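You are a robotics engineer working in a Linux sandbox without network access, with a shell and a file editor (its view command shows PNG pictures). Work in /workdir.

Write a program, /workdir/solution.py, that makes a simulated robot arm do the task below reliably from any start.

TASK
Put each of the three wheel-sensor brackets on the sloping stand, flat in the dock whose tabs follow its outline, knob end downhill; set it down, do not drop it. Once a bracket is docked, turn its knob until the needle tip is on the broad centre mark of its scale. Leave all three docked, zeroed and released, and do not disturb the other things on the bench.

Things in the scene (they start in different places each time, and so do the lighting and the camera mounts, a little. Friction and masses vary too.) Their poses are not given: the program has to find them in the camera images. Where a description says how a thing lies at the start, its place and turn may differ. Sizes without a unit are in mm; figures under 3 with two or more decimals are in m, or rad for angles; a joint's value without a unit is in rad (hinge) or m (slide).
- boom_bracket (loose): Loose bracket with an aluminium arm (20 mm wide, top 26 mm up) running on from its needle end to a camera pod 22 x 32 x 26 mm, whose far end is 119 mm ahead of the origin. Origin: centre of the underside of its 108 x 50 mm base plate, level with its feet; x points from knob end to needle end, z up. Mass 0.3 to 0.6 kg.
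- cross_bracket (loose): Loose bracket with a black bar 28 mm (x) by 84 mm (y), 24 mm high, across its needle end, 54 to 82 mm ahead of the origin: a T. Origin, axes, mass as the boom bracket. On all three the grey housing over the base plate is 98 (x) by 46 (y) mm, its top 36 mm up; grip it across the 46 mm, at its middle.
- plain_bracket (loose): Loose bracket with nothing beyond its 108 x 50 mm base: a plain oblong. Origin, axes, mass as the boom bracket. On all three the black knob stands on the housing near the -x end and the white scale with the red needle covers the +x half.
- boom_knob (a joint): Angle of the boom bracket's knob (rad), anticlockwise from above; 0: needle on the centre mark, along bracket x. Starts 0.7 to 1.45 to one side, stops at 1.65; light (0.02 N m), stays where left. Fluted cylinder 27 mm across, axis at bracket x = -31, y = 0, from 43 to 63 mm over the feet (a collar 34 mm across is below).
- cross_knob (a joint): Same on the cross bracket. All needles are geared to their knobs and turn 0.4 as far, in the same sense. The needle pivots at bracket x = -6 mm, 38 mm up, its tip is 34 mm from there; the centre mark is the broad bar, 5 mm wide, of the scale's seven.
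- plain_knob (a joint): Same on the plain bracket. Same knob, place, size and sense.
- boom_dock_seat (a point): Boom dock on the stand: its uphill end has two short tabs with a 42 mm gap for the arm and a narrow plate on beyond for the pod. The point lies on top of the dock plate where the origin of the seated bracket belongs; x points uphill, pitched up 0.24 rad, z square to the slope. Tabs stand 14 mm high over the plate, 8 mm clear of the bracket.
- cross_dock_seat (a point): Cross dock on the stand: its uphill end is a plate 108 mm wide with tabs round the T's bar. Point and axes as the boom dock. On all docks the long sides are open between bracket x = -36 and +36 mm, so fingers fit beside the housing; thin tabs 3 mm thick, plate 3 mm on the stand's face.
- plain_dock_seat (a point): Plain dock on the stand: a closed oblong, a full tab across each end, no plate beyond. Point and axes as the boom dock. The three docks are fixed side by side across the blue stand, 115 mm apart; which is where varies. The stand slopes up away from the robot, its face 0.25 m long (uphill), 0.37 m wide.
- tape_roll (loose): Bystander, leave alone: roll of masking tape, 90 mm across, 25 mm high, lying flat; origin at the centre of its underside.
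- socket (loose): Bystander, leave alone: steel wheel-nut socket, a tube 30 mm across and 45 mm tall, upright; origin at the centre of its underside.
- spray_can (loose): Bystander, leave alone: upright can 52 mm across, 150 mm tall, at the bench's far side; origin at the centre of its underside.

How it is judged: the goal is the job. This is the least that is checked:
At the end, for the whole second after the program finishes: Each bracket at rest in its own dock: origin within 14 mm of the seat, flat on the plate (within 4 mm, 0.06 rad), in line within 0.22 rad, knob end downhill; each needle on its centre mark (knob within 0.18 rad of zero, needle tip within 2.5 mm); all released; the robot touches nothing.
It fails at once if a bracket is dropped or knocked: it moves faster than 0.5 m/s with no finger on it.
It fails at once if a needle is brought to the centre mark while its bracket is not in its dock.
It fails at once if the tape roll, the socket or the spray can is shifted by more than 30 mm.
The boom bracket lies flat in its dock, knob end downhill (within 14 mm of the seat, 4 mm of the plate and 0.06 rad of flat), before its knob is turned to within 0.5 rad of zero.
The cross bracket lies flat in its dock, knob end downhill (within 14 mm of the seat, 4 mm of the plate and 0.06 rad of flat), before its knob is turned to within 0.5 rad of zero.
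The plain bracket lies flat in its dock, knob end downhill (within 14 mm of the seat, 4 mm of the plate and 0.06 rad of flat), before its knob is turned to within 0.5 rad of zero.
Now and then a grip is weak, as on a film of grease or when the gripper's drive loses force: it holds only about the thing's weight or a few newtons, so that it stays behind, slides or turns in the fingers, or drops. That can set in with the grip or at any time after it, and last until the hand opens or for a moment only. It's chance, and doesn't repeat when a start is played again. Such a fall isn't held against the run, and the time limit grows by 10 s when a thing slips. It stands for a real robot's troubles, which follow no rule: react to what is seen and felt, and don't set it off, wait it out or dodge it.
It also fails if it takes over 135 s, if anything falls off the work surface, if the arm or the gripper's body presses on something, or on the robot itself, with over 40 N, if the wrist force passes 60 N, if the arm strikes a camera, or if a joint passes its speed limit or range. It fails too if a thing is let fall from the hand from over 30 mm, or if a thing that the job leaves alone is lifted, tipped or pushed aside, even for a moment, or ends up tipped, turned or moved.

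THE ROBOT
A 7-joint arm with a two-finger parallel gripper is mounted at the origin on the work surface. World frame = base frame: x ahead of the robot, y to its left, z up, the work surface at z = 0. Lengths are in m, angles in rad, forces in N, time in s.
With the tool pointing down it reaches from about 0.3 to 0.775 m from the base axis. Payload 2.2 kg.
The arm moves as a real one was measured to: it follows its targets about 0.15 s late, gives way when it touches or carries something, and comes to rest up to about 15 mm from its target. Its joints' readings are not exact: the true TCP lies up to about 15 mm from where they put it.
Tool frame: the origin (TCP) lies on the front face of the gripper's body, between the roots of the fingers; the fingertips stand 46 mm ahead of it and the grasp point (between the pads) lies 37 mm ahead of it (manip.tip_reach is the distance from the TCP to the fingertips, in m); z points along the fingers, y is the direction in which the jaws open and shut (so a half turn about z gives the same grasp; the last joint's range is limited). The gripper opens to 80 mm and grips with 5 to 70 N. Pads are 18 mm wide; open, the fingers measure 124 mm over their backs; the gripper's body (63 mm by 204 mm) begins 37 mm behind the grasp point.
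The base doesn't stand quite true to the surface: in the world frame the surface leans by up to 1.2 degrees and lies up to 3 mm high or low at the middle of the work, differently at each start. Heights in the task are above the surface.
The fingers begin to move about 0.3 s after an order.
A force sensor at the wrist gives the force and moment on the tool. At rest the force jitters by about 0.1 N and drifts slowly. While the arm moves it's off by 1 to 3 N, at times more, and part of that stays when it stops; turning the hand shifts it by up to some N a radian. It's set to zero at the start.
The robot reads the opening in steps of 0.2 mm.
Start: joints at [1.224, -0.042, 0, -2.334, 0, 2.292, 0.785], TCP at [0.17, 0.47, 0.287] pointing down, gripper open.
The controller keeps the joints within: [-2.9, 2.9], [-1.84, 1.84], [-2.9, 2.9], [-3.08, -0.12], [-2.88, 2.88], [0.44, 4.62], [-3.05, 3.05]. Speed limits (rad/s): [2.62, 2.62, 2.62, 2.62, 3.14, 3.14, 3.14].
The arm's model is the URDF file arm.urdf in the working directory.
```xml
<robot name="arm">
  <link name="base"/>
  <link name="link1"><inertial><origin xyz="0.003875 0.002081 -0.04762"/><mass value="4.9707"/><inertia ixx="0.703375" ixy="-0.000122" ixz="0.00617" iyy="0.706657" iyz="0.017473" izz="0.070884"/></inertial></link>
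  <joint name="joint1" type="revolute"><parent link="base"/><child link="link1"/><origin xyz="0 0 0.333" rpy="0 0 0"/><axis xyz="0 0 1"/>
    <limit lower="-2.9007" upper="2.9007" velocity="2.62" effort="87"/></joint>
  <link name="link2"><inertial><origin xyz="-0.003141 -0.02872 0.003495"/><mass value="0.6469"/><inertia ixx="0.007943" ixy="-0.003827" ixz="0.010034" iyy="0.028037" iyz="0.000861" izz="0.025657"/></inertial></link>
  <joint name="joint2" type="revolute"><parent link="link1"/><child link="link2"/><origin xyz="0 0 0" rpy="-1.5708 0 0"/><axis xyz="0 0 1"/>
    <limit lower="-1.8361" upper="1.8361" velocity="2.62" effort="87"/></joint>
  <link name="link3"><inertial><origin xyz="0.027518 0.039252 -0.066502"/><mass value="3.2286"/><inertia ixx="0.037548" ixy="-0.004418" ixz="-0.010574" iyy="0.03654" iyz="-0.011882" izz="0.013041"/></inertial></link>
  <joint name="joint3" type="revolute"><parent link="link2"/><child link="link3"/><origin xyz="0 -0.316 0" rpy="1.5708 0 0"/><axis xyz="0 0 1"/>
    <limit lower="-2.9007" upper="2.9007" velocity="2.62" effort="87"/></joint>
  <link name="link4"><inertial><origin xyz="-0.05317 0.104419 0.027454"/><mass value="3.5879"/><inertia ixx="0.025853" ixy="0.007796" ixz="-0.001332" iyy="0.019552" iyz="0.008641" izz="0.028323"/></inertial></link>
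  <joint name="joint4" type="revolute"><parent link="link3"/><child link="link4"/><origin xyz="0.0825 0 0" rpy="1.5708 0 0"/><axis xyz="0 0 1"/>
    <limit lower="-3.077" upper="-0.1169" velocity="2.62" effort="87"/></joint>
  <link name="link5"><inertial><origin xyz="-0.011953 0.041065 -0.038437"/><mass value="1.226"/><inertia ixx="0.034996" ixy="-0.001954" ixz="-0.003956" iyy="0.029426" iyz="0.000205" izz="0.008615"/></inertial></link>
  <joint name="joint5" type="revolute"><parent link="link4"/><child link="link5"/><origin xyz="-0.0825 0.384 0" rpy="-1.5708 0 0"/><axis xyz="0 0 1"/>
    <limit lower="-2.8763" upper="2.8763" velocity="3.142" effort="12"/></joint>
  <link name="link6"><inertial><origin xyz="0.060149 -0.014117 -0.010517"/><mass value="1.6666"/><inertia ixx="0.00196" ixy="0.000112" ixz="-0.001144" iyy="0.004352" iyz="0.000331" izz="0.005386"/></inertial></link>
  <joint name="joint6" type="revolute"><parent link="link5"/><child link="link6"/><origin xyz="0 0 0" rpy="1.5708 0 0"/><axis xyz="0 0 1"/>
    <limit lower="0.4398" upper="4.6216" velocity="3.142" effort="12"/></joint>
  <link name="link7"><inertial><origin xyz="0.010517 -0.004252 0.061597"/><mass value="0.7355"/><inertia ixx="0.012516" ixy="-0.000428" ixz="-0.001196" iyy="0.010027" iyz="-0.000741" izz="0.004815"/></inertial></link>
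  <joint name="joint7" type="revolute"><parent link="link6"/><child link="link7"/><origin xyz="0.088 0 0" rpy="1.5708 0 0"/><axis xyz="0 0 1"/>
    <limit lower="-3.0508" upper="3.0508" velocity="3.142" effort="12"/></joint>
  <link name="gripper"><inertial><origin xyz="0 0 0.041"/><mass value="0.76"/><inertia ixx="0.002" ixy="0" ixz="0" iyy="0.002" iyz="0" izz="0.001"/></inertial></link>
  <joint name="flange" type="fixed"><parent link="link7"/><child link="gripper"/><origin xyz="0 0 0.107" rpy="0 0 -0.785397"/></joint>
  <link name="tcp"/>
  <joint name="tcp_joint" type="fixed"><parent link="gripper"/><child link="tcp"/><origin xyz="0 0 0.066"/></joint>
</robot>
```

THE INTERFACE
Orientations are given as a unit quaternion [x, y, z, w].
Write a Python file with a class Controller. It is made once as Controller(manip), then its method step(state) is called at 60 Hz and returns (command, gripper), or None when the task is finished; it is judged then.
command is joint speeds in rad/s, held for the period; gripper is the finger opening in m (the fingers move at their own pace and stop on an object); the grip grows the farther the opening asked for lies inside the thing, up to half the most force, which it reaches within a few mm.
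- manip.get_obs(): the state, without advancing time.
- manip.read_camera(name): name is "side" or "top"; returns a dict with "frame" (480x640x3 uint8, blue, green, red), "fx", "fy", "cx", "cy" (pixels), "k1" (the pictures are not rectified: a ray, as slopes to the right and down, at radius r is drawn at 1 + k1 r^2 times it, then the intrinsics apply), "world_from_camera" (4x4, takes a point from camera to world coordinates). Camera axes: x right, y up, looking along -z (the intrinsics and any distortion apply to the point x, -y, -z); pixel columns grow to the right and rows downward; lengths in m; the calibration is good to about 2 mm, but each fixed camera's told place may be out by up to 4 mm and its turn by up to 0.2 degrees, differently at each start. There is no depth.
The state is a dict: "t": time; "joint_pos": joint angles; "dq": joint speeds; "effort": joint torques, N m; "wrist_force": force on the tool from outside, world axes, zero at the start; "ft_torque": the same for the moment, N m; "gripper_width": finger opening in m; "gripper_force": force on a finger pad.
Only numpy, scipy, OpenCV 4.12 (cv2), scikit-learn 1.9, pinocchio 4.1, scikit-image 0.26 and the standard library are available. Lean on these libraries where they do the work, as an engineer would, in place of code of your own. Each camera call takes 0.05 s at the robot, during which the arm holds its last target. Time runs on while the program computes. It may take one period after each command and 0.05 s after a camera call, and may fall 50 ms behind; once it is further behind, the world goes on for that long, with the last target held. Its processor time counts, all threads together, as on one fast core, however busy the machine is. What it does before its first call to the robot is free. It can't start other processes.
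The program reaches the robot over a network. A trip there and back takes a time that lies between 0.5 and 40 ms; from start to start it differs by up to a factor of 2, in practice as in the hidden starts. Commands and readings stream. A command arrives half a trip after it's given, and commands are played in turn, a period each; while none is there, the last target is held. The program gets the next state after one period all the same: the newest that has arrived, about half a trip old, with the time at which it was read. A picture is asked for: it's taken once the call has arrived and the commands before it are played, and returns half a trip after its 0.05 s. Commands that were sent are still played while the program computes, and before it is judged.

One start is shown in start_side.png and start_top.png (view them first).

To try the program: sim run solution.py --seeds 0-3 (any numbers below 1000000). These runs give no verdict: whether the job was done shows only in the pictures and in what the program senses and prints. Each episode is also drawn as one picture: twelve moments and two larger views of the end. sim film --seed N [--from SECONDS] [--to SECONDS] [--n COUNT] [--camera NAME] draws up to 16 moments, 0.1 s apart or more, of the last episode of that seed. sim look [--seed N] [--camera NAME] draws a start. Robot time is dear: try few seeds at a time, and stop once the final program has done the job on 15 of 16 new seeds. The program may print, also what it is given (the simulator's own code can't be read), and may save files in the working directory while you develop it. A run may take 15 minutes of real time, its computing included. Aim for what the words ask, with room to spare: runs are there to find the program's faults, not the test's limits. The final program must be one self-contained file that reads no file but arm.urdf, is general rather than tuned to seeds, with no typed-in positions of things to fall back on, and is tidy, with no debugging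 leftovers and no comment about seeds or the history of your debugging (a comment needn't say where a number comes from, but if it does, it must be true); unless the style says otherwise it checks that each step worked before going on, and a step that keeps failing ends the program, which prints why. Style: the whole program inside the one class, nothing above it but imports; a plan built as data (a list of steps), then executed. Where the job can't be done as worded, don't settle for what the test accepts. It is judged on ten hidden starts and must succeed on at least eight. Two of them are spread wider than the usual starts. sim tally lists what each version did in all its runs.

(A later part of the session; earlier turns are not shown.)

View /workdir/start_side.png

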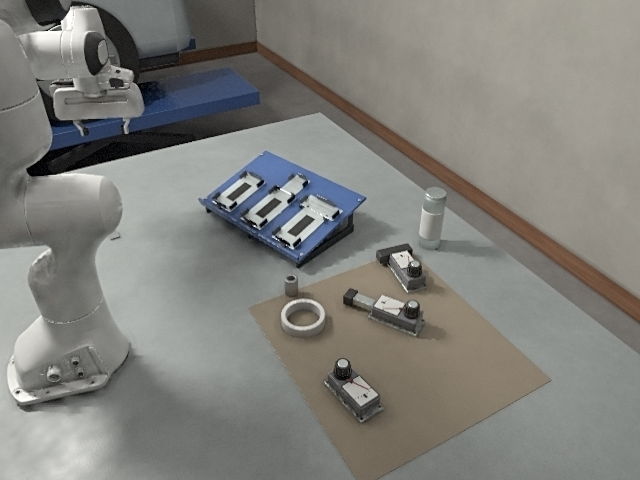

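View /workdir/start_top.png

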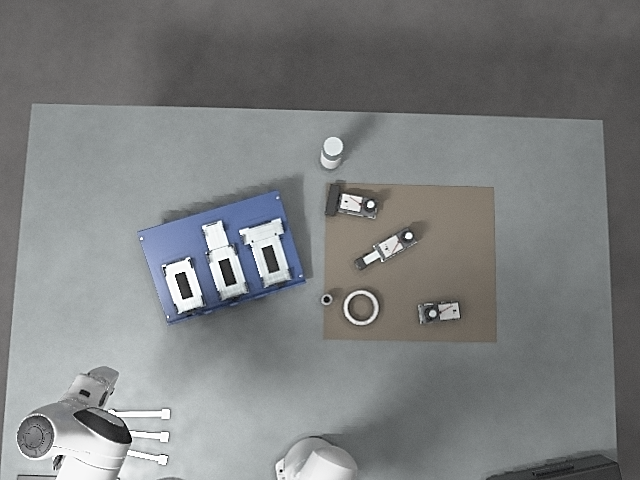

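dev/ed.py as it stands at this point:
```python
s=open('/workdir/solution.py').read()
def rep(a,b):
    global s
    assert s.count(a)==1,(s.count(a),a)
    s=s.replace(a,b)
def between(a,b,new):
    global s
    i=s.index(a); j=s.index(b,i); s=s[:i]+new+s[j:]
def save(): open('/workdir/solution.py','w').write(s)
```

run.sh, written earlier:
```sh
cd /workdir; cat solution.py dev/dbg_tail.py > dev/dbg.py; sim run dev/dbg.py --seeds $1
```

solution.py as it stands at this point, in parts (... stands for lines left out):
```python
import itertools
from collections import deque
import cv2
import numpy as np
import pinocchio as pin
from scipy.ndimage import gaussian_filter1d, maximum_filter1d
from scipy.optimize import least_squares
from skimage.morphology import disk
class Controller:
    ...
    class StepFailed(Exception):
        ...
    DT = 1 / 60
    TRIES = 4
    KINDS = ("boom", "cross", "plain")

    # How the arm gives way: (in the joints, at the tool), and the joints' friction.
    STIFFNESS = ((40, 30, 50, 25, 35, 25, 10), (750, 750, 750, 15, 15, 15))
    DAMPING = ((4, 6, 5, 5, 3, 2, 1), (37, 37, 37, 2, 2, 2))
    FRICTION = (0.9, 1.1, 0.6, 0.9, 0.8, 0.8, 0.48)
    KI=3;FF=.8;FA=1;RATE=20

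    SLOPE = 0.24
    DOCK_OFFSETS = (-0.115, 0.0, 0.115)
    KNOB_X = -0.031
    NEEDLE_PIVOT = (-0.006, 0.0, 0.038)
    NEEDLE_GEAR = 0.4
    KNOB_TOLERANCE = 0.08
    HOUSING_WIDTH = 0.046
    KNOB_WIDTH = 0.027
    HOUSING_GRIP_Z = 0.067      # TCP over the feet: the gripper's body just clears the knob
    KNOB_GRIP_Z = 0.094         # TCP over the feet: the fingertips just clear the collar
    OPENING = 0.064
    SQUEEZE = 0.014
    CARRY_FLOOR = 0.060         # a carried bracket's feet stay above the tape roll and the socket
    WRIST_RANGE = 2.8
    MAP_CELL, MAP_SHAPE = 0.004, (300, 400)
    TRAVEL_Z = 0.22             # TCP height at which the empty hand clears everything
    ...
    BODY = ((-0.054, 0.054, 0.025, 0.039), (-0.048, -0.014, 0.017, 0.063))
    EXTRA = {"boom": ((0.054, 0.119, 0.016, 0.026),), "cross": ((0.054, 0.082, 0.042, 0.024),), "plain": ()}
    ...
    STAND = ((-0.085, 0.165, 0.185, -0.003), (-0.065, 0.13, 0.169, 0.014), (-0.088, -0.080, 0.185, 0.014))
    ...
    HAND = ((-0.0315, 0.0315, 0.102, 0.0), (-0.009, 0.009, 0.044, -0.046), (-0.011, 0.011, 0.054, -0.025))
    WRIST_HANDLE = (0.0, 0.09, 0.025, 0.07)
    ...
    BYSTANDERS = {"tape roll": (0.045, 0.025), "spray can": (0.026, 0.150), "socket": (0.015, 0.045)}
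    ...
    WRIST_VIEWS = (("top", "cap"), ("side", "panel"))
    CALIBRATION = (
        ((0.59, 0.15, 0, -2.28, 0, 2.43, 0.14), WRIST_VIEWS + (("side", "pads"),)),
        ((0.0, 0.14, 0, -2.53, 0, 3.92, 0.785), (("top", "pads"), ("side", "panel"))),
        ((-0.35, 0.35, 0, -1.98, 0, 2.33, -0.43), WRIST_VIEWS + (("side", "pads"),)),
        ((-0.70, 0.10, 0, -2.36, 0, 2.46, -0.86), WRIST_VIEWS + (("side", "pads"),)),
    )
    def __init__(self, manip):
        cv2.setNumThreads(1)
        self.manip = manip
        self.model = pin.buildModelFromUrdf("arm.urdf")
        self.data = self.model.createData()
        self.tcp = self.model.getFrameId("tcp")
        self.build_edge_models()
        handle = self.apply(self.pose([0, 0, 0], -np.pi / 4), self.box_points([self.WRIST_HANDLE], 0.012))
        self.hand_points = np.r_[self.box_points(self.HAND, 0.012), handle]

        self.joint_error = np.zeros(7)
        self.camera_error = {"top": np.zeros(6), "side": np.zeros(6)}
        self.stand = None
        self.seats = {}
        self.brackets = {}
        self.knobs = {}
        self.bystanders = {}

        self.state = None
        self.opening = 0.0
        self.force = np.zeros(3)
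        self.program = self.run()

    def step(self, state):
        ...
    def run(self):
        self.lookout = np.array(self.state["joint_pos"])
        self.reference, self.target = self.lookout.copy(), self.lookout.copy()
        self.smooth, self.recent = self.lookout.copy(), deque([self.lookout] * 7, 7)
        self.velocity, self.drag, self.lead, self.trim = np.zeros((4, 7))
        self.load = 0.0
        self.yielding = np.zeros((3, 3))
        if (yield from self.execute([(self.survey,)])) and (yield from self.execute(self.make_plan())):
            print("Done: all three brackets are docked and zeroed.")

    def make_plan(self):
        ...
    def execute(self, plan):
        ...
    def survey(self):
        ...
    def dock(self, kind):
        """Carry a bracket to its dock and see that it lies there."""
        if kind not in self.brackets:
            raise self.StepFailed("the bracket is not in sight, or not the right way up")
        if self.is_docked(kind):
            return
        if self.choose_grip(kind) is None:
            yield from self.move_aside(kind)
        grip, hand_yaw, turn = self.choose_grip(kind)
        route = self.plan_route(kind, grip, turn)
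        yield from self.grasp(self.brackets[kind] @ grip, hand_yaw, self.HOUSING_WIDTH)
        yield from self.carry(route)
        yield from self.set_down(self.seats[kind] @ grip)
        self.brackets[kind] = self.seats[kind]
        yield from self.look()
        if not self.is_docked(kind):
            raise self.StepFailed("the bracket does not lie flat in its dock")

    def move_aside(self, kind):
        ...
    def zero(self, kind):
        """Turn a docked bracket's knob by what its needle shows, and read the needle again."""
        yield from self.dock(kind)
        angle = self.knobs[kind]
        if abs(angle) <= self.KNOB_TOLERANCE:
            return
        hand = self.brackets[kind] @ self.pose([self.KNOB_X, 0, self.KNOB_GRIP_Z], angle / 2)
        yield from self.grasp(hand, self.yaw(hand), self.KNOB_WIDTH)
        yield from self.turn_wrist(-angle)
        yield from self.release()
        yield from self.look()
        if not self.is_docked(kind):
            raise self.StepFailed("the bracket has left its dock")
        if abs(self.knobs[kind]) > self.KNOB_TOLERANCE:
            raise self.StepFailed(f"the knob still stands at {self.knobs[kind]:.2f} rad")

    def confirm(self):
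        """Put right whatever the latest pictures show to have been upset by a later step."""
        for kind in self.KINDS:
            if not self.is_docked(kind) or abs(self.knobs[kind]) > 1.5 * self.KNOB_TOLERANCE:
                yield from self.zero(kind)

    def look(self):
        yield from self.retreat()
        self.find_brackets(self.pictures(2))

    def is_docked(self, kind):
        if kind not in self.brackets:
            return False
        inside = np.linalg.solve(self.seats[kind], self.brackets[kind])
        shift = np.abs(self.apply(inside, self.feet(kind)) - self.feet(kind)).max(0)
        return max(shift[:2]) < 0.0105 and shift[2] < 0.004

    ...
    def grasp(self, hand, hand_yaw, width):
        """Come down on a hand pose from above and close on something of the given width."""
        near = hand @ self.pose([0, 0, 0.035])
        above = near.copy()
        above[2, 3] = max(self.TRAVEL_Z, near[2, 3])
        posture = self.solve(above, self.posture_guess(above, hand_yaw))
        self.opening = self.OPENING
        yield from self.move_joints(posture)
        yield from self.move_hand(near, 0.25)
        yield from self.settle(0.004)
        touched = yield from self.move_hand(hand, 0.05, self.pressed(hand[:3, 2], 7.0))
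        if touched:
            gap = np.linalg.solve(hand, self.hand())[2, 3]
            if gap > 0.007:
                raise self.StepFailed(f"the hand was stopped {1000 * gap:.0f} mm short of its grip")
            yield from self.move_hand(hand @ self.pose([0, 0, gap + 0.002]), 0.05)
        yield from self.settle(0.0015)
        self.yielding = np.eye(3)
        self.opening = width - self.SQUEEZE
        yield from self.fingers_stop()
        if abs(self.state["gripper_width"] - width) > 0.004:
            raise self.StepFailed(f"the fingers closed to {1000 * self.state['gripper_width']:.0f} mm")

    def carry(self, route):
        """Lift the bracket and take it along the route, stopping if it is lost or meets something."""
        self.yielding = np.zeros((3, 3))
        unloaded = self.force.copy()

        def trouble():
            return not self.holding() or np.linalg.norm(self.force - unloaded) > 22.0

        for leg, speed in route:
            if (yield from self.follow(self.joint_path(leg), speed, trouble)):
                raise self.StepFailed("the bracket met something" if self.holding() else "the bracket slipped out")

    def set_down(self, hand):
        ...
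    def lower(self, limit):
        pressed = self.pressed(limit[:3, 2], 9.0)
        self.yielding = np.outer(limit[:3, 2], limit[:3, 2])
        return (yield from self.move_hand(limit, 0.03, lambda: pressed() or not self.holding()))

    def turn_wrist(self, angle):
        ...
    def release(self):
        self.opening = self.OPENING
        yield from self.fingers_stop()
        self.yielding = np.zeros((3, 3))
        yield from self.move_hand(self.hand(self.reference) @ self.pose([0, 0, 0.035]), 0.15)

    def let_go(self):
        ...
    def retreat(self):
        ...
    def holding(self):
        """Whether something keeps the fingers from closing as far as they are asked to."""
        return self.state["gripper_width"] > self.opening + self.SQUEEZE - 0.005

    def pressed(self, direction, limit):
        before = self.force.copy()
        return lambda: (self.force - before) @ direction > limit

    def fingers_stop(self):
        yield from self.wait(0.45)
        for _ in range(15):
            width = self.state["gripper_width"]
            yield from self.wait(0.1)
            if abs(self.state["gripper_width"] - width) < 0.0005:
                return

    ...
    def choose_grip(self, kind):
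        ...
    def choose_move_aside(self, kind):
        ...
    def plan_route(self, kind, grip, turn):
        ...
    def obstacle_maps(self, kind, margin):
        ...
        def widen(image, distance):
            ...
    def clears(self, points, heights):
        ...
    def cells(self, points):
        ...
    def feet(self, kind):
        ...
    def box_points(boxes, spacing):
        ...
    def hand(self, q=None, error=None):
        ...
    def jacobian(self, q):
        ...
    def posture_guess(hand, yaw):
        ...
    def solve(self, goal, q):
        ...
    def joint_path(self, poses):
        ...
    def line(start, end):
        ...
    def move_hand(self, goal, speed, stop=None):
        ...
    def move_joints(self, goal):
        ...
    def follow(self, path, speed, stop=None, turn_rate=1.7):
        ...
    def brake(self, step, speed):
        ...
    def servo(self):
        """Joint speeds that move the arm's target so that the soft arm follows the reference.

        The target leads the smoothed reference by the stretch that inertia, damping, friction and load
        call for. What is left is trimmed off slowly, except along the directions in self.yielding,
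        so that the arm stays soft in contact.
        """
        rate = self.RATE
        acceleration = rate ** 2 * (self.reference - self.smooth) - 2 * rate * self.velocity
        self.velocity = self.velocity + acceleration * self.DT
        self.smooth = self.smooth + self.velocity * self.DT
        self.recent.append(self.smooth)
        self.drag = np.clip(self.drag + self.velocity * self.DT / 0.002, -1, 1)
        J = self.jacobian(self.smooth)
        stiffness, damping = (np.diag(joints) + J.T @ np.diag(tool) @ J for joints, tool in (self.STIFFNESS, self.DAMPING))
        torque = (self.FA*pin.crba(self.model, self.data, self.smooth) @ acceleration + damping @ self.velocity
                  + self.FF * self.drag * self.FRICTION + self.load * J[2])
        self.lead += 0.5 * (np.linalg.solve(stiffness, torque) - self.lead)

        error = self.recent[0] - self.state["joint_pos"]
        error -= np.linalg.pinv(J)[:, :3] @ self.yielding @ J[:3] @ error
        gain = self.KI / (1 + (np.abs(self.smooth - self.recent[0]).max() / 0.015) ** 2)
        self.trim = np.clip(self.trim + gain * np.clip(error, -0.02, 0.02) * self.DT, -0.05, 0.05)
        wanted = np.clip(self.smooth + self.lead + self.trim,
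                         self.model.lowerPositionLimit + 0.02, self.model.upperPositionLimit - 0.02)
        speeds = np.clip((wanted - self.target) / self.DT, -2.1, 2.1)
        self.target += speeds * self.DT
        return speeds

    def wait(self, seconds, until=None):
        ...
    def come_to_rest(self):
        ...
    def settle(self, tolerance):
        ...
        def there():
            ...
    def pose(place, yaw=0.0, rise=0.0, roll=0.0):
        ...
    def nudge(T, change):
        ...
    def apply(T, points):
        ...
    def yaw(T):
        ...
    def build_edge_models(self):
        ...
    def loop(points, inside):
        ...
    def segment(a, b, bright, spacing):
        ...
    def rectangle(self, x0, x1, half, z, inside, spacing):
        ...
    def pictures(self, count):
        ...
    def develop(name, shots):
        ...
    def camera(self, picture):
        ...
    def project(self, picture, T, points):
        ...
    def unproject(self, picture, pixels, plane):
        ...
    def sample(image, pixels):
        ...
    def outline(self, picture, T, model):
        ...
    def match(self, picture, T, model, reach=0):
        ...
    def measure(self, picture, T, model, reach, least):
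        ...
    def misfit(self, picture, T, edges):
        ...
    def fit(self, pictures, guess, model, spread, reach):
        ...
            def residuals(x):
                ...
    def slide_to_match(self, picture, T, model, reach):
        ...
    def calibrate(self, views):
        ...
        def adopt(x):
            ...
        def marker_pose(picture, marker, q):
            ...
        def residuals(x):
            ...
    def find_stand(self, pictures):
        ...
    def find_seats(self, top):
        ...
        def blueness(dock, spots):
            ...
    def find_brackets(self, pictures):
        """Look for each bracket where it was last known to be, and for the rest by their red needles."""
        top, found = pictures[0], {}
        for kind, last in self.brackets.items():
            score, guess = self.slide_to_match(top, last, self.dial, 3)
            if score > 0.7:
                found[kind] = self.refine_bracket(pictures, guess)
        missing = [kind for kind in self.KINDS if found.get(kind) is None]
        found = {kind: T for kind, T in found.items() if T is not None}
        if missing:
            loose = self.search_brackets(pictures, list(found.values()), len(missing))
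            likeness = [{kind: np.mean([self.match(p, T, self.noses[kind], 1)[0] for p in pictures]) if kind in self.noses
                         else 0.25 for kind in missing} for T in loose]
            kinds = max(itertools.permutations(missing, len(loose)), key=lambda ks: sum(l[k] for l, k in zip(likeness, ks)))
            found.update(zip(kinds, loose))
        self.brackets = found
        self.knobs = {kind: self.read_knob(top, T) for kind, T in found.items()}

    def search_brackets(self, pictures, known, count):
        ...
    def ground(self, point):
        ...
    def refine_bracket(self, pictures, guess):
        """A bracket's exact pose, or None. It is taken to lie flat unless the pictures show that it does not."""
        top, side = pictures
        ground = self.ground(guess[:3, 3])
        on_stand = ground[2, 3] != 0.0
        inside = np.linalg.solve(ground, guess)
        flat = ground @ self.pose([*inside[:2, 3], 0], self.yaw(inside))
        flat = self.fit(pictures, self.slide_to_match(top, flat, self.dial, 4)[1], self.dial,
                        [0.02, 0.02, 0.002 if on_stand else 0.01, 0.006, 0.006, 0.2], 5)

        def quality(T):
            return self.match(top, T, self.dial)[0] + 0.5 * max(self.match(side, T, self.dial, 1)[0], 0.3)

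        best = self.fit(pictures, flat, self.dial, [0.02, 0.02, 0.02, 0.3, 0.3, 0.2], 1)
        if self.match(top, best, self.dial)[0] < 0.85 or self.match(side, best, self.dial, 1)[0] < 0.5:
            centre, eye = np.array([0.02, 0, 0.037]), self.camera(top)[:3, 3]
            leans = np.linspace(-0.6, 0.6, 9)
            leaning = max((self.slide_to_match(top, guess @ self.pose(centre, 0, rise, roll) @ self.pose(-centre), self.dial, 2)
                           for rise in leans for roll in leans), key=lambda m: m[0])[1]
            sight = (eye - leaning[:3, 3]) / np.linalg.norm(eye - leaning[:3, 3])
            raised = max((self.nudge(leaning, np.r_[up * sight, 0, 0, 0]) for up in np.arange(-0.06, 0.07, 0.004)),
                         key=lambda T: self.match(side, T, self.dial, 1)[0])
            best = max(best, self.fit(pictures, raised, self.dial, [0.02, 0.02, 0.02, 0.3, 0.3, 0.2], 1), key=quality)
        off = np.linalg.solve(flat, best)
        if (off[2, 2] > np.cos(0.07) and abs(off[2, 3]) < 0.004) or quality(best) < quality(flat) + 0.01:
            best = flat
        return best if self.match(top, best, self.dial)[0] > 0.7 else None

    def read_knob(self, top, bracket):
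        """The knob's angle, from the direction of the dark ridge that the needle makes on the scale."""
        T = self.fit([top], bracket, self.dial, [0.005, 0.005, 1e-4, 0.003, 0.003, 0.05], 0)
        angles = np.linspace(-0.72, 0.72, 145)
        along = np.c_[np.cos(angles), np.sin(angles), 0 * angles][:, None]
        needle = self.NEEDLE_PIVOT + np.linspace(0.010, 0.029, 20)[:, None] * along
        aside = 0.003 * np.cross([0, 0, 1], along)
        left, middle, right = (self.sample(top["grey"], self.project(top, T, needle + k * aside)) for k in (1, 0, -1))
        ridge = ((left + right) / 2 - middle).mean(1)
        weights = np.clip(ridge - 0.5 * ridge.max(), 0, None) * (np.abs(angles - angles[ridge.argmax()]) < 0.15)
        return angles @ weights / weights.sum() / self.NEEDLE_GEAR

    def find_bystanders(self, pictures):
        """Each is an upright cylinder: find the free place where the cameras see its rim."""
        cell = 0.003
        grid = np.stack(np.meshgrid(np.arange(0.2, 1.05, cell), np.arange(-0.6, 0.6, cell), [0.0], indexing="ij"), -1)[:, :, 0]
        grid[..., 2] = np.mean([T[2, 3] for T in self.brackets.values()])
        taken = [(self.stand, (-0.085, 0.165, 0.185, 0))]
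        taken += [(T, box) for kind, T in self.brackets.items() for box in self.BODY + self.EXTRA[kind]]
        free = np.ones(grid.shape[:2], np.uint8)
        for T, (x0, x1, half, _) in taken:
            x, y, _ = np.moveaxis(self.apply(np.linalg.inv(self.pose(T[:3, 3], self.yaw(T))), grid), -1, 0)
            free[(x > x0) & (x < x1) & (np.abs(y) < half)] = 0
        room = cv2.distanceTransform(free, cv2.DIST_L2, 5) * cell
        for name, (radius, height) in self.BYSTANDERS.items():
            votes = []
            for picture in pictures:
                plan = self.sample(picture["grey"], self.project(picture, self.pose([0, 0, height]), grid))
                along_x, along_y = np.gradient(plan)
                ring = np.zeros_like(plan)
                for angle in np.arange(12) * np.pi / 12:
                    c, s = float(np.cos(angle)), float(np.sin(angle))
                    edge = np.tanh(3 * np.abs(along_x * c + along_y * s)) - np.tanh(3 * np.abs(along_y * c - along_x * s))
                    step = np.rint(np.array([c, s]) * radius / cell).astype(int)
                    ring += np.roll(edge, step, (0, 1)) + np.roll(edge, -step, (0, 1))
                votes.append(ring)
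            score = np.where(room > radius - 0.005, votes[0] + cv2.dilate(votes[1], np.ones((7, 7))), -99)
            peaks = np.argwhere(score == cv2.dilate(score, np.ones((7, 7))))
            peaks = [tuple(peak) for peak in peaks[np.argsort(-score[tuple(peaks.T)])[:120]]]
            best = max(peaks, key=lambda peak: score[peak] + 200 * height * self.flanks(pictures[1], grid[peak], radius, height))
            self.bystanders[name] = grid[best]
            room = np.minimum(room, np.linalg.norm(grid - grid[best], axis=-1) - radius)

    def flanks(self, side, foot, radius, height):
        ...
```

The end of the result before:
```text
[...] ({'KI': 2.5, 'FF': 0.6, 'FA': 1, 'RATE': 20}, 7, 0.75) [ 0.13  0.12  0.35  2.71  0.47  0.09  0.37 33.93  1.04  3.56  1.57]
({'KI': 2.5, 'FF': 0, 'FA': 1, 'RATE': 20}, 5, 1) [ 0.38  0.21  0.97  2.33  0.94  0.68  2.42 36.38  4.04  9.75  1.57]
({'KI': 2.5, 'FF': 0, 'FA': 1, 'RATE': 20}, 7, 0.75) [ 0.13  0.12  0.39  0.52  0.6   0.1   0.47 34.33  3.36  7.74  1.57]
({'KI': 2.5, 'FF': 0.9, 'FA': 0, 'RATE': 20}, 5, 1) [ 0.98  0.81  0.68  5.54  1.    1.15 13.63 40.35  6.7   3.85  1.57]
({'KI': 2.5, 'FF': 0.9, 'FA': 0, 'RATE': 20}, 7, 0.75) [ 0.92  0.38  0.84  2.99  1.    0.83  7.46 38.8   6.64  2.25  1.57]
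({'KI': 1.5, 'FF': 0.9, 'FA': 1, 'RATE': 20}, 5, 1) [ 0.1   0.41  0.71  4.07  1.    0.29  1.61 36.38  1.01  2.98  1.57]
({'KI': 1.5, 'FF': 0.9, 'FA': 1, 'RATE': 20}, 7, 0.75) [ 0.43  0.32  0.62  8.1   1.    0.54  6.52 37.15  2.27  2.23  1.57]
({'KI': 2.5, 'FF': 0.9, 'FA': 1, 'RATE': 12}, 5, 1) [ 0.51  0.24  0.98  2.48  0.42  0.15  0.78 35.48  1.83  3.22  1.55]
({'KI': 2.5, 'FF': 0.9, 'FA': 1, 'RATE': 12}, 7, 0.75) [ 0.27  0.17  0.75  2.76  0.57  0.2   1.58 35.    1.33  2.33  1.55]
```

```bash
cd /workdir/dev; python - <<'E'
from ed import *
rep("    KI=3;FF=.8;FA=1;RATE=20\n","    BRACKET_WEIGHT = 4.4\n")
rep("        rate = self.RATE\n","        rate = 20.0\n")
rep("self.FA*pin","pin"); rep("self.FF * self.drag","0.7 * self.drag"); rep("self.KI /","2.5 /")
between("    def read_knob","    def find_bystanders",'''    def read_knob(self, pictures, bracket):
        """The knob's angle by the top picture, and by the side picture too where that is clear and agrees."""
        (by_top, _), (by_side, clear) = (self.read_needle(picture, bracket) for picture in pictures)
        return (by_top + by_side) / 2 if clear and abs(by_top - by_side) < 0.2 else by_top

    def read_needle(self, picture, bracket):
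        """The knob's angle, from the direction of the dark ridge that the needle makes on the scale, and if it is clear."""
        T = self.fit([picture], bracket, self.dial, [0.005, 0.005, 1e-4, 0.01, 0.01, 0.05], 1)
        angles = np.linspace(-0.72, 0.72, 145)
        along = np.c_[np.cos(angles), np.sin(angles), 0 * angles][:, None]
        needle = self.NEEDLE_PIVOT + np.linspace(0.012, 0.030, 20)[:, None] * along
        aside = 0.003 * np.cross([0, 0, 1], along)
        left, middle, right = (self.sample(picture["grey"], self.project(picture, T, needle + k * aside)) for k in (1, 0, -1))
        ridge = ((left + right) / 2 - middle).mean(1)
        weights = np.clip(ridge - 0.5 * ridge.max(), 1e-9, None) * (np.abs(angles - angles[ridge.argmax()]) < 0.15)
        return angles @ weights / weights.sum() / self.NEEDLE_GEAR, ridge.max() > 0.6 and self.match(picture, T, self.dial)[0] > 0.7

''')
rep("self.read_knob(top, T)","self.read_knob(pictures, T)")
rep("        self.knobs = {}\n","        self.knobs = {}\n        self.knobs_expected = {}\n")
rep("        route = self.plan_route(kind, grip, turn)\n","        route = self.plan_route(kind, grip, turn)\n        self.knobs_expected[kind] = self.knobs[kind]\n")
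rep("        angle = self.knobs[kind]\n","        angle = self.knob_angle(kind)\n")
rep("        yield from self.turn_wrist(-angle)\n","        yield from self.turn_wrist(-angle)\n        self.knobs_expected[kind] = 0.0\n")
rep("if abs(self.knobs[kind]) > self.KNOB_TOLERANCE:","if abs(self.knob_angle(kind)) > self.KNOB_TOLERANCE:")
rep("abs(self.knobs[kind]) > 1.5 * self.KNOB_TOLERANCE","abs(self.knob_angle(kind)) > 1.3 * self.KNOB_TOLERANCE")
rep("KNOB_TOLERANCE = 0.08","KNOB_TOLERANCE = 0.06")
rep("    def is_docked",'''    def knob_angle(self, kind):
        """The needle is under a pixel wide, so a reading is averaged with what was expected, if they agree."""
        seen = self.knobs[kind]
        expected = self.knobs_expected.get(kind, seen)
        return (seen + expected) / 2 if abs(seen - expected) < 0.2 else seen

    def is_docked''')
between("    def fingers_stop","    # ------","")
rep("        yield from self.fingers_stop()\n        if abs",'''        yield from self.wait(1.5, lambda: self.state["gripper_force"] > 10.0 or not self.holding())
        yield from self.wait(0.1)
        if abs''')
rep('''        yield from self.fingers_stop()
        self.yielding = np.zeros((3, 3))
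''','''        yield from self.wait(1.5, lambda: self.state["gripper_width"] > self.OPENING - 0.004)
        self.yielding, self.load = np.zeros((3, 3)), 0.0
''')
rep('''        self.yielding = np.zeros((3, 3))
        unloaded''','''        self.yielding, self.load = np.zeros((3, 3)), self.BRACKET_WEIGHT
        unloaded''')
rep('''        pressed = self.pressed(limit[:3, 2], 9.0)
        self.yielding = np.outer(limit[:3, 2], limit[:3, 2])
        return (yield from self.move_hand(limit, 0.03, lambda: pressed() or not self.holding()))
''','''        """Move down towards a limit; True if the bracket came to bear on something or was lost first."""
        pressed = self.pressed(limit[:3, 2], 9.0)
        self.yielding = np.outer(limit[:3, 2], limit[:3, 2])
        stopped = yield from self.move_hand(limit, 0.03, lambda: pressed() or not self.holding())
        yield from self.move_hand(self.hand(self.reference) @ self.pose([0, 0, 0.006]), 0.06)
        return stopped
''')
rep("[0.02, 0.02, 0.002 if on_stand else 0.01, 0.006, 0.006, 0.2], 5)","[0.02, 0.02, 0.001, 0.001, 0.001, 0.2] if on_stand else [0.02, 0.02, 0.01, 0.003, 0.003, 0.2], 5)")
rep("        off = np.linalg.solve(flat, best)\n","        off = np.linalg.solve(flat, best)\n        self.note(off, quality(best), quality(flat))\n")
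rep("    def read_knob","    def note(self, *a):\n        pass\n\n    def read_knob")
save()
open('dbg_tail.py','a').write('''    def note(s,off,a,b):
        if off[2,2]<np.cos(.05) or abs(off[2,3])>.003: s.P('    free fit',pin.log3(off[:3,:3]).round(2),round(off[2,3]*1000,1),round(float(a),2),round(float(b),2))
''')
E
cd ..; time bash dev/run.sh 11-13,18
```

```text
seed 11: ran (86.59 s, 1.98 s of it while the program computed)
  peaks (forces smoothed over 0.04 s; joint_speed as a share of its limit): {'wrist_N': 14.03, 'joint_speed': 0.63}
  printed:
    7.1 TAG 1799216075018812693 je [-0.2 10.1  0.4 -5.5 15.4 -4.5  0. ]
    7.1 plain [ 0.445 -0.18  -0.004] [ 0.   -0.   -2.36] k0.93 | boom [ 0.693 -0.044 -0.003] [-0.   -0.   -1.55] k0.67 | cross [ 0.384 -0.318 -0.004] [-0.    0.   -2.09] k-1.21
    7.1 stand [0.429 0.152 0.052] [-0.006 -0.244  0.014] can [ 0.797 -0.012 -0.004]
    13.3   grasped [0.  0.4 0.6] [0.001 0.001 0.001] 0.0459 34.9
    17.8   lowered True [ 0.3 -0.8 -0.1] [-0.001 -0.006 -0.004] 0.0459
    20.5 plain IN [1.4 0.7 0.2] [ 0. -0.  0.] k0.88 | boom [ 0.693 -0.045 -0.003] [-0.   -0.   -1.56] k0.71 | cross [ 0.384 -0.318 -0.003] [-0.    0.   -2.09] k-1.20
    25.3   grasped [-0.2  0.4  0.5] [ 0.001 -0.001 -0.005] 0.0459 34.9
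    30.1   lowered True [ 0.2 -0.3 -0.1] [-0.002 -0.005 -0.001] 0.0459
    33.1 plain IN [1.4 0.7 0.2] [ 0. -0.  0.] k0.88 | boom [ 0.693 -0.045 -0.003] [-0.   -0.   -1.56] k0.71 | cross IN [ 0.9 -1.1  0.1] [ 0.   -0.    0.01] k-1.36
    33.1 ASIDE boom
    37.7   grasped [ 0.4 -0.3  0.7] [-0. -0.  0.] 0.0261 35.0
    41.3   lowered True [-0.6  0.4  0.8] [ 0.001 -0.002  0.   ] 0.0261
    44.8 plain IN [1.4 0.7 0.1] [ 0. -0.  0.] k0.95 | boom [ 0.671 -0.089 -0.003] [-0.   -0.   -1.58] k0.73 | cross IN [ 0.9 -1.2  0.1] [ 0.   -0.    0.02] k-1.35
    49.4   grasped [-0.   0.5  0.7] [ 0.002 -0.    -0.002] 0.0459 34.9
    54.8   lowered True [-0. -0. -0.] [-0.001 -0.005 -0.002] 0.0459
    57.5 plain IN [1.5 0.7 0.3] [-0. -0.  0.] k0.87 | boom IN [ 1.5 -0.2 -0.8] [-0. -0. -0.] k0.68 | cross IN [ 0.9 -1.2  0.1] [ 0.   -0.    0.02] k-1.35
    61.6   grasped [1.  0.8 1.2] [ 0.001 -0.003  0.002] 0.0261 35.0
    67.0 plain IN [0.9 0.8 0.4] [-0.  0. -0.] k0.03 | boom IN [ 1.5 -0.1 -0.8] [-0. -0. -0.] k0.68 | cross IN [ 0.9 -1.2  0.1] [ 0.   -0.    0.02] k-1.35
    71.9   grasped [ 0.8  1.  -0.4] [ 0.001 -0.    -0.003] 0.0261 35.0
    76.7 plain IN [1.  0.8 0.5] [ 0.  0. -0.] k0.01 | boom IN [ 1.5 -0.2 -0.7] [ 0. -0.  0.] k0.68 | cross IN [ 1.  -1.3  0.1] [ 0.   -0.    0.02] k-0.10
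    80.6   grasped [0.4 0.2 0.8] [ 0.001 -0.001  0.   ] 0.0261 35.0
    84.8 plain IN [1.  0.8 0.4] [-0. -0. -0.] k0.01 | boom IN [ 1.3 -0.4 -0.6] [ 0. -0.  0.] k0.02 | cross IN [ 1.  -1.3  0.1] [-0.    0.    0.02] k-0.11
    Done: all three brackets are docked and zeroed.
seed 12: ran (125.1 s, 2.17 s of it while the program computed)
  peaks (forces smoothed over 0.04 s; joint_speed as a share of its limit): {'wrist_N': 19.59, 'joint_speed': 0.58}
  printed:
    7.1 TAG 1799216075178882207 je [-2.5  7.2  1.7 -9.4 13.9 -2.2  0.1]
    7.1     free fit [-0.03  0.    0.01] -3.9 1.1 1.09
    7.1 cross [ 0.375 -0.284 -0.001] [ 0.   -0.   -0.47] k-1.13 | plain [ 0.65  -0.185  0.001] [-0.    0.    2.67] k0.91 | boom [ 0.699  0.012 -0.008] [-0.   0.  -0.1] k1.09
    7.1 stand [0.468 0.317 0.053] [-0.009 -0.252  0.067] can [ 0.656 -0.087 -0.003]
    11.8   grasped [ 0.1 -0.3  0.7] [ 0.    -0.001  0.001] 0.0459 34.9
    18.5   lowered True [ 0.2  0.1 -0.9] [ 0.    -0.003  0.   ] 0.0459
    21.3     free fit [-0.03  0.    0.01] -4.0 1.1 1.1
    21.3 cross IN [ 1.8  0.6 -0.3] [ 0.   -0.    0.01] k-1.17 | plain [ 0.65  -0.185  0.001] [-0.    0.    2.66] k0.91 | boom [ 0.699  0.012 -0.008] [-0.   0.  -0.1] k1.10
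    21.3 ASIDE boom
    25.8 s: dock boom, try 1: the fingers closed to 33 mm
    27.0   lowered True [ 0.2 -0.5 24.8] [-0.001 -0.     0.   ] 0.0327
    30.4     free fit [-0.03 -0.01  0.01] -7.8 1.09 1.09
    30.4 cross IN [ 1.6  0.5 -0.2] [ 0.   -0.    0.01] k-1.17 | plain [ 0.65  -0.185  0.001] [-0.    0.    2.67] k0.91 | boom [ 0.709  0.011 -0.006] [-0.    0.   -0.11] k1.11
    30.4 ASIDE boom
    34.9 s: dock boom, try 2: the fingers closed to 32 mm
    36.1   lowered True [ 0.1 -0.2 26.1] [ 0.    -0.     0.003] 0.0322
    39.5     free fit [-0.03  0.    0.01] -4.0 1.1 1.1
    39.5 cross IN [ 1.6  0.5 -0.2] [-0.   -0.    0.01] k-1.17 | plain [ 0.65  -0.185  0.001] [-0.    0.    2.67] k0.91 | boom [ 0.717  0.011 -0.014] [-0.    0.   -0.11] k1.10
    39.5 ASIDE boom
    45.1 s: dock boom, try 3: the fingers closed to 34 mm
    46.3   lowered True [ 0.6  0.1 26. ] [ 0.001 -0.001  0.001] 0.0327
    49.6     free fit [-0.03 -0.02  0.01] -11.0 1.1 1.1
    49.6 cross IN [ 1.6  0.5 -0.3] [ 0.   -0.    0.01] k-1.17 | plain [ 0.65  -0.185  0.001] [-0.    0.    2.66] k0.91 | boom [ 0.722  0.01  -0.005] [-0.   -0.   -0.11] k1.10
    54.2   grasped [ 0.5 -0.4  0.6] [ 0.001 -0.001 -0.001] 0.0459 34.8
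    59.3   lowered True [ 0.2 -0.1 -5.3] [-0.001 -0.005 -0.001] 0.0459
    62.0 cross IN [ 1.7  0.5 -0.3] [-0.   -0.    0.01] k-1.17 | plain [ 0.65  -0.185  0.001] [-0.    0.    2.66] k0.91 | boom IN [ 0.3 -0.3  1. ] [ 0.   -0.    0.01] k1.12
    62.0 ASIDE plain
    66.8   grasped [ 0.5 -0.7  0.7] [-0.002 -0.001  0.001] 0.0263 35.0
    70.5   lowered True [-0.1  0.4  1.5] [ 0.007  0.001 -0.   ] 0.0263
    74.2 cross IN [ 1.6  0.5 -0.2] [ 0.   -0.    0.01] k-1.17 | plain [ 0.669 -0.231  0.001] [-0.    0.    2.67] k0.90 | boom IN [ 0.3 -0.4  1. ] [ 0.   -0.    0.01] k1.12
    79.0   grasped [ 0.5 -0.6  0.6] [ 0.001 -0.001 -0.001] 0.0459 35.0
    79.5 s: dock plain, try 1: the bracket slipped out
    83.5 cross IN [ 1.6  0.5 -0.2] [-0.   -0.    0.01] k-1.18 | plain [ 0.67  -0.23   0.001] [-0.    0.    2.66] k0.88 | boom IN [ 0.4 -0.4  1. ] [ 0.   -0.    0.01] k1.12
    88.3   grasped [ 0.4 -0.5  0.6] [-0.001 -0.001 -0.001] 0.0459 35.0
    94.6   lowered True [ 0.2 -0.1 -1.1] [ 0.001  0.005 -0.001] 0.0459
    98.1 cross IN [ 1.5  0.5 -0.2] [ 0.   -0.    0.01] k-1.17 | plain IN [ 1.1 -0.   0.9] [-0. -0. -0.] k0.93 | boom IN [ 0.3 -0.4  1.3] [-0.   -0.    0.01] k1.11
    102.5   grasped [ 0.6 -0.2  0.5] [-0.    -0.001 -0.   ] 0.0263 35.0
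    106.7 cross IN [1.5 0.4 0. ] [-0.   -0.    0.01] k0.05 | plain IN [1.1 0.  0.8] [-0.   -0.   -0.01] k0.94 | boom IN [ 0.3 -0.4  1.3] [ 0.   -0.    0.01] k1.11
    110.7   grasped [0.6 0.4 0.7] [ 0.    -0.001  0.001] 0.0261 35.0
    115.2 cross IN [1.4 0.4 0.1] [ 0.   -0.    0.01] k0.05 | plain IN [1.1 0.  0.8] [ 0.   -0.   -0.01] k0.94 | boom IN [ 0.4 -0.7  1.3] [ 0.   -0.    0.01] k-0.01
    119.0   grasped [0.5 0.6 0.4] [ 0.001 -0.001  0.   ] 0.0261 35.0
    123.4 cross IN [1.4 0.4 0.1] [ 0.   -0.    0.01] k0.05 | plain IN [1.1 0.  0.7] [ 0. -0. -0.] k0.03 | boom IN [ 0.3 -0.7  1.3] [ 0.   -0.    0.01] k-0.02
    Done: all three brackets are docked and zeroed.
seed 13: ran (73.48 s, 1.49 s of it while the program computed)
  peaks (forces smoothed over 0.04 s; joint_speed as a share of its limit): {'wrist_N': 12.68, 'joint_speed': 0.59}
  printed:
    7.1 TAG 1799216075188388816 je [-1.6  7.9  1.  -7.3 15.7 -2.8 -0. ]
    7.1 cross [ 0.349 -0.36  -0.001] [ 0.    0.   -0.37] k-1.10 | plain [ 0.466 -0.108 -0.002] [-0.    0.   -1.19] k1.22 | boom [ 0.692 -0.143 -0.004] [ 0.    0.   -0.68] k1.05
    7.1 stand [0.463 0.272 0.059] [ 0.005 -0.233  0.091] can [ 0.806 -0.033 -0.003]
    12.5   grasped [0.1 0.2 0.6] [ 0.    -0.     0.001] 0.0459 34.8
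    17.7   lowered True [ 0.2 -0.3 -0.7] [-0.001 -0.004  0.   ] 0.0459
    20.4 cross [ 0.349 -0.36  -0.001] [ 0.    0.   -0.37] k-1.10 | plain IN [ 0.4 -1.6 -0.1] [0.   0.   0.02] k1.22 | boom [ 0.692 -0.143 -0.004] [ 0.    0.   -0.68] k1.06
    25.0   grasped [0.3 0.2 0.6] [ 0.    -0.001 -0.003] 0.0459 34.9
    30.3   lowered True [-0.  -0.1 -0.8] [-0.001 -0.004 -0.001] 0.0459
    33.0 cross [ 0.349 -0.36  -0.001] [ 0.    0.   -0.37] k-1.10 | plain IN [ 0.5 -1.8 -0.2] [0.   0.   0.02] k1.23 | boom IN [ 1.2 -1.5 -0.2] [ 0.   -0.    0.01] k1.14
    37.9   grasped [ 0.3 -0.   0.5] [-0. -0.  0.] 0.0459 34.8
    43.8   lowered True [-0.   0.1 -0.5] [-0.001 -0.004 -0.   ] 0.0459
    46.4     free fit [ 0.06 -0.01 -0.02] 0.3 1.39 1.4
    46.4 cross IN [ 0.7 -1.4  0.5] [ 0.   -0.    0.01] k-1.12 | plain IN [ 0.4 -1.8 -0.1] [0.   0.   0.02] k1.23 | boom IN [ 1.2 -1.5 -0. ] [-0. -0.  0.] k1.11
    50.2   grasped [0.5 1.2 0.6] [ 0.001 -0.001  0.001] 0.0261 35.0
    54.9     free fit [ 0.06 -0.   -0.02] 0.3 1.39 1.39
    54.9 cross IN [ 0.8 -1.5  0.5] [ 0.   -0.    0.01] k-1.12 | plain IN [-0.  -1.7 -0.3] [-0.    0.    0.02] k-0.00 | boom IN [ 1.2 -1.5 -0. ] [0. 0. 0.] k1.11
    59.0   grasped [1.8 1.  0.4] [ 0.001 -0.001  0.002] 0.0261 35.0
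    63.3     free fit [ 0.06 -0.   -0.02] 0.3 1.39 1.39
    63.3 cross IN [ 0.8 -1.5  0.5] [ 0.   -0.    0.01] k-1.12 | plain IN [-0.  -1.7 -0.3] [-0.    0.    0.02] k0.00 | boom IN [ 1.3 -1.3 -0.1] [-0. -0. -0.] k0.00
    67.4   grasped [0.4 0.9 0.4] [ 0.001 -0.    -0.   ] 0.0261 35.0
    71.7     free fit [ 0.06 -0.   -0.02] 0.3 1.39 1.4
    71.7 cross IN [ 0.1 -1.7  0.5] [ 0.   -0.    0.02] k-0.02 | plain IN [-0.  -1.7 -0.3] [-0.    0.    0.02] k0.00 | boom IN [ 1.3 -1.2 -0. ] [ 0.  0. -0.] k0.00
    Done: all three brackets are docked and zeroed.
seed 18: ran (85.28 s, 1.83 s of it while the program computed)
  peaks (forces smoothed over 0.04 s; joint_speed as a share of its limit): {'wrist_N': 11.88, 'joint_speed': 0.62}
  printed:
    7.1 TAG 1799216075128924629 je [-2.3  7.8  1.4 -7.9 18.4 -3.4  0.4]
    7.1 plain [ 0.618 -0.042  0.001] [-0.  -0.   0.5] k0.68 | boom [ 0.493 -0.168 -0.002] [ 0.    0.   -1.43] k1.13 | cross [ 0.497 -0.451 -0.002] [ 0.    0.   -1.54] k-1.28
    7.1 stand [0.453 0.223 0.056] [ 0.002 -0.253  0.03 ] can [ 0.854 -0.036 -0.001]
    12.7   grasped [0.  0.2 0.7] [ 0.001 -0.001  0.001] 0.0459 34.9
    17.8   lowered True [0.1 0.  1. ] [-0.001 -0.004 -0.001] 0.0459
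    20.5 plain [ 0.618 -0.042  0.001] [-0.  -0.   0.5] k0.70 | boom IN [0.5 0.  0.5] [ 0.   -0.    0.01] k1.19 | cross [ 0.497 -0.451 -0.002] [-0.   -0.   -1.54] k-1.28
    25.5   grasped [0.2 0.7 0.7] [ 0.001 -0.001 -0.002] 0.0459 34.9
    31.3   lowered True [-0.  -0.2  1.2] [-0.001 -0.005 -0.004] 0.0459
    34.1     free fit [ 0.03 -0.04 -0.03] -0.1 1.36 1.35
    34.1 plain [ 0.618 -0.042  0.001] [-0.  -0.   0.5] k0.70 | boom IN [ 0.5 -0.1  0.4] [ 0.   -0.    0.01] k1.19 | cross IN [ 1.6 -0.8  0.9] [ 0.   -0.    0.01] k-1.28
    34.1 ASIDE plain
    38.7   grasped [0.3 0.9 0.6] [ 0.    -0.001 -0.003] 0.0263 35.0
    42.4   lowered True [-0.5 -1.1  0.1] [ 0.    -0.001  0.   ] 0.0263
    45.8 plain [ 0.596 -0.088  0.   ] [-0.   -0.    0.51] k0.67 | boom IN [ 0.5 -0.1  0.4] [ 0.   -0.    0.02] k1.19 | cross IN [ 1.6 -0.9  0.8] [-0. -0.  0.] k-1.28
    50.4   grasped [ 0.3 -0.3  0.6] [-0.    -0.001  0.001] 0.0459 34.9
    55.7   lowered True [ 0.1 -0.2  0.3] [-0.    -0.005 -0.001] 0.0459
    58.3     free fit [ 0.04 -0.03 -0.03] 0.1 1.39 1.39
    58.3 plain IN [ 1.4 -0.6  1.2] [ 0.01 -0.    0.02] k0.62 | boom IN [ 0.5 -0.2  0.5] [-0.   -0.    0.01] k1.19 | cross IN [ 1.7 -0.9  1.2] [-0. -0. -0.] k-1.29
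    62.1   grasped [0.6 0.3 0.3] [ 0. -0. -0.] 0.0261 35.0
    66.9     free fit [ 0.05 -0.02 -0.03] 0.0 1.38 1.39
    66.9 plain IN [ 1.5 -0.9  1.2] [-0.   -0.    0.02] k0.70 | boom IN [ 0.6 -0.4  0.6] [-0.   -0.    0.01] k-0.01 | cross IN [ 1.7 -0.9  1.4] [-0.   -0.   -0.01] k-1.28
    71.0   grasped [1.  0.4 1.1] [-0.    -0.002 -0.001] 0.0261 35.0
    75.5     free fit [ 0.04 -0.03 -0.03] -0.1 1.4 1.39
    75.5 plain IN [ 1.4 -0.8  1.1] [ 0.   -0.    0.03] k0.70 | boom IN [ 0.6 -0.3  0.5] [ 0.   -0.    0.01] k-0.02 | cross IN [ 1.7 -0.8  1.3] [ 0.   -0.   -0.01] k0.04
    79.4   grasped [0.7 1.4 1. ] [ 0.002 -0.002  0.002] 0.0261 35.0
    83.5     free fit [ 0.04 -0.03 -0.03] -0.1 1.4 1.39
    83.5 plain IN [ 0.4 -0.7  1.5] [-0.   -0.    0.02] k-0.07 | boom IN [ 0.5 -0.3  0.6] [-0.   -0.    0.01] k-0.02 | cross IN [ 1.8 -0.8  1.3] [ 0.   -0.   -0.01] k0.04
    Done: all three brackets are docked and zeroed.
seed 11 drawn, picture: /workdir/pics/film_76_11.png
seed 12 drawn, picture: /workdir/pics/film_76_12.png
seed 13 drawn, picture: /workdir/pics/film_76_13.png
seed 18 drawn, picture: /workdir/pics/film_76_18.png
4 run

real	2m18.959s
user	0m0.023s
sys	0m0.014s
```

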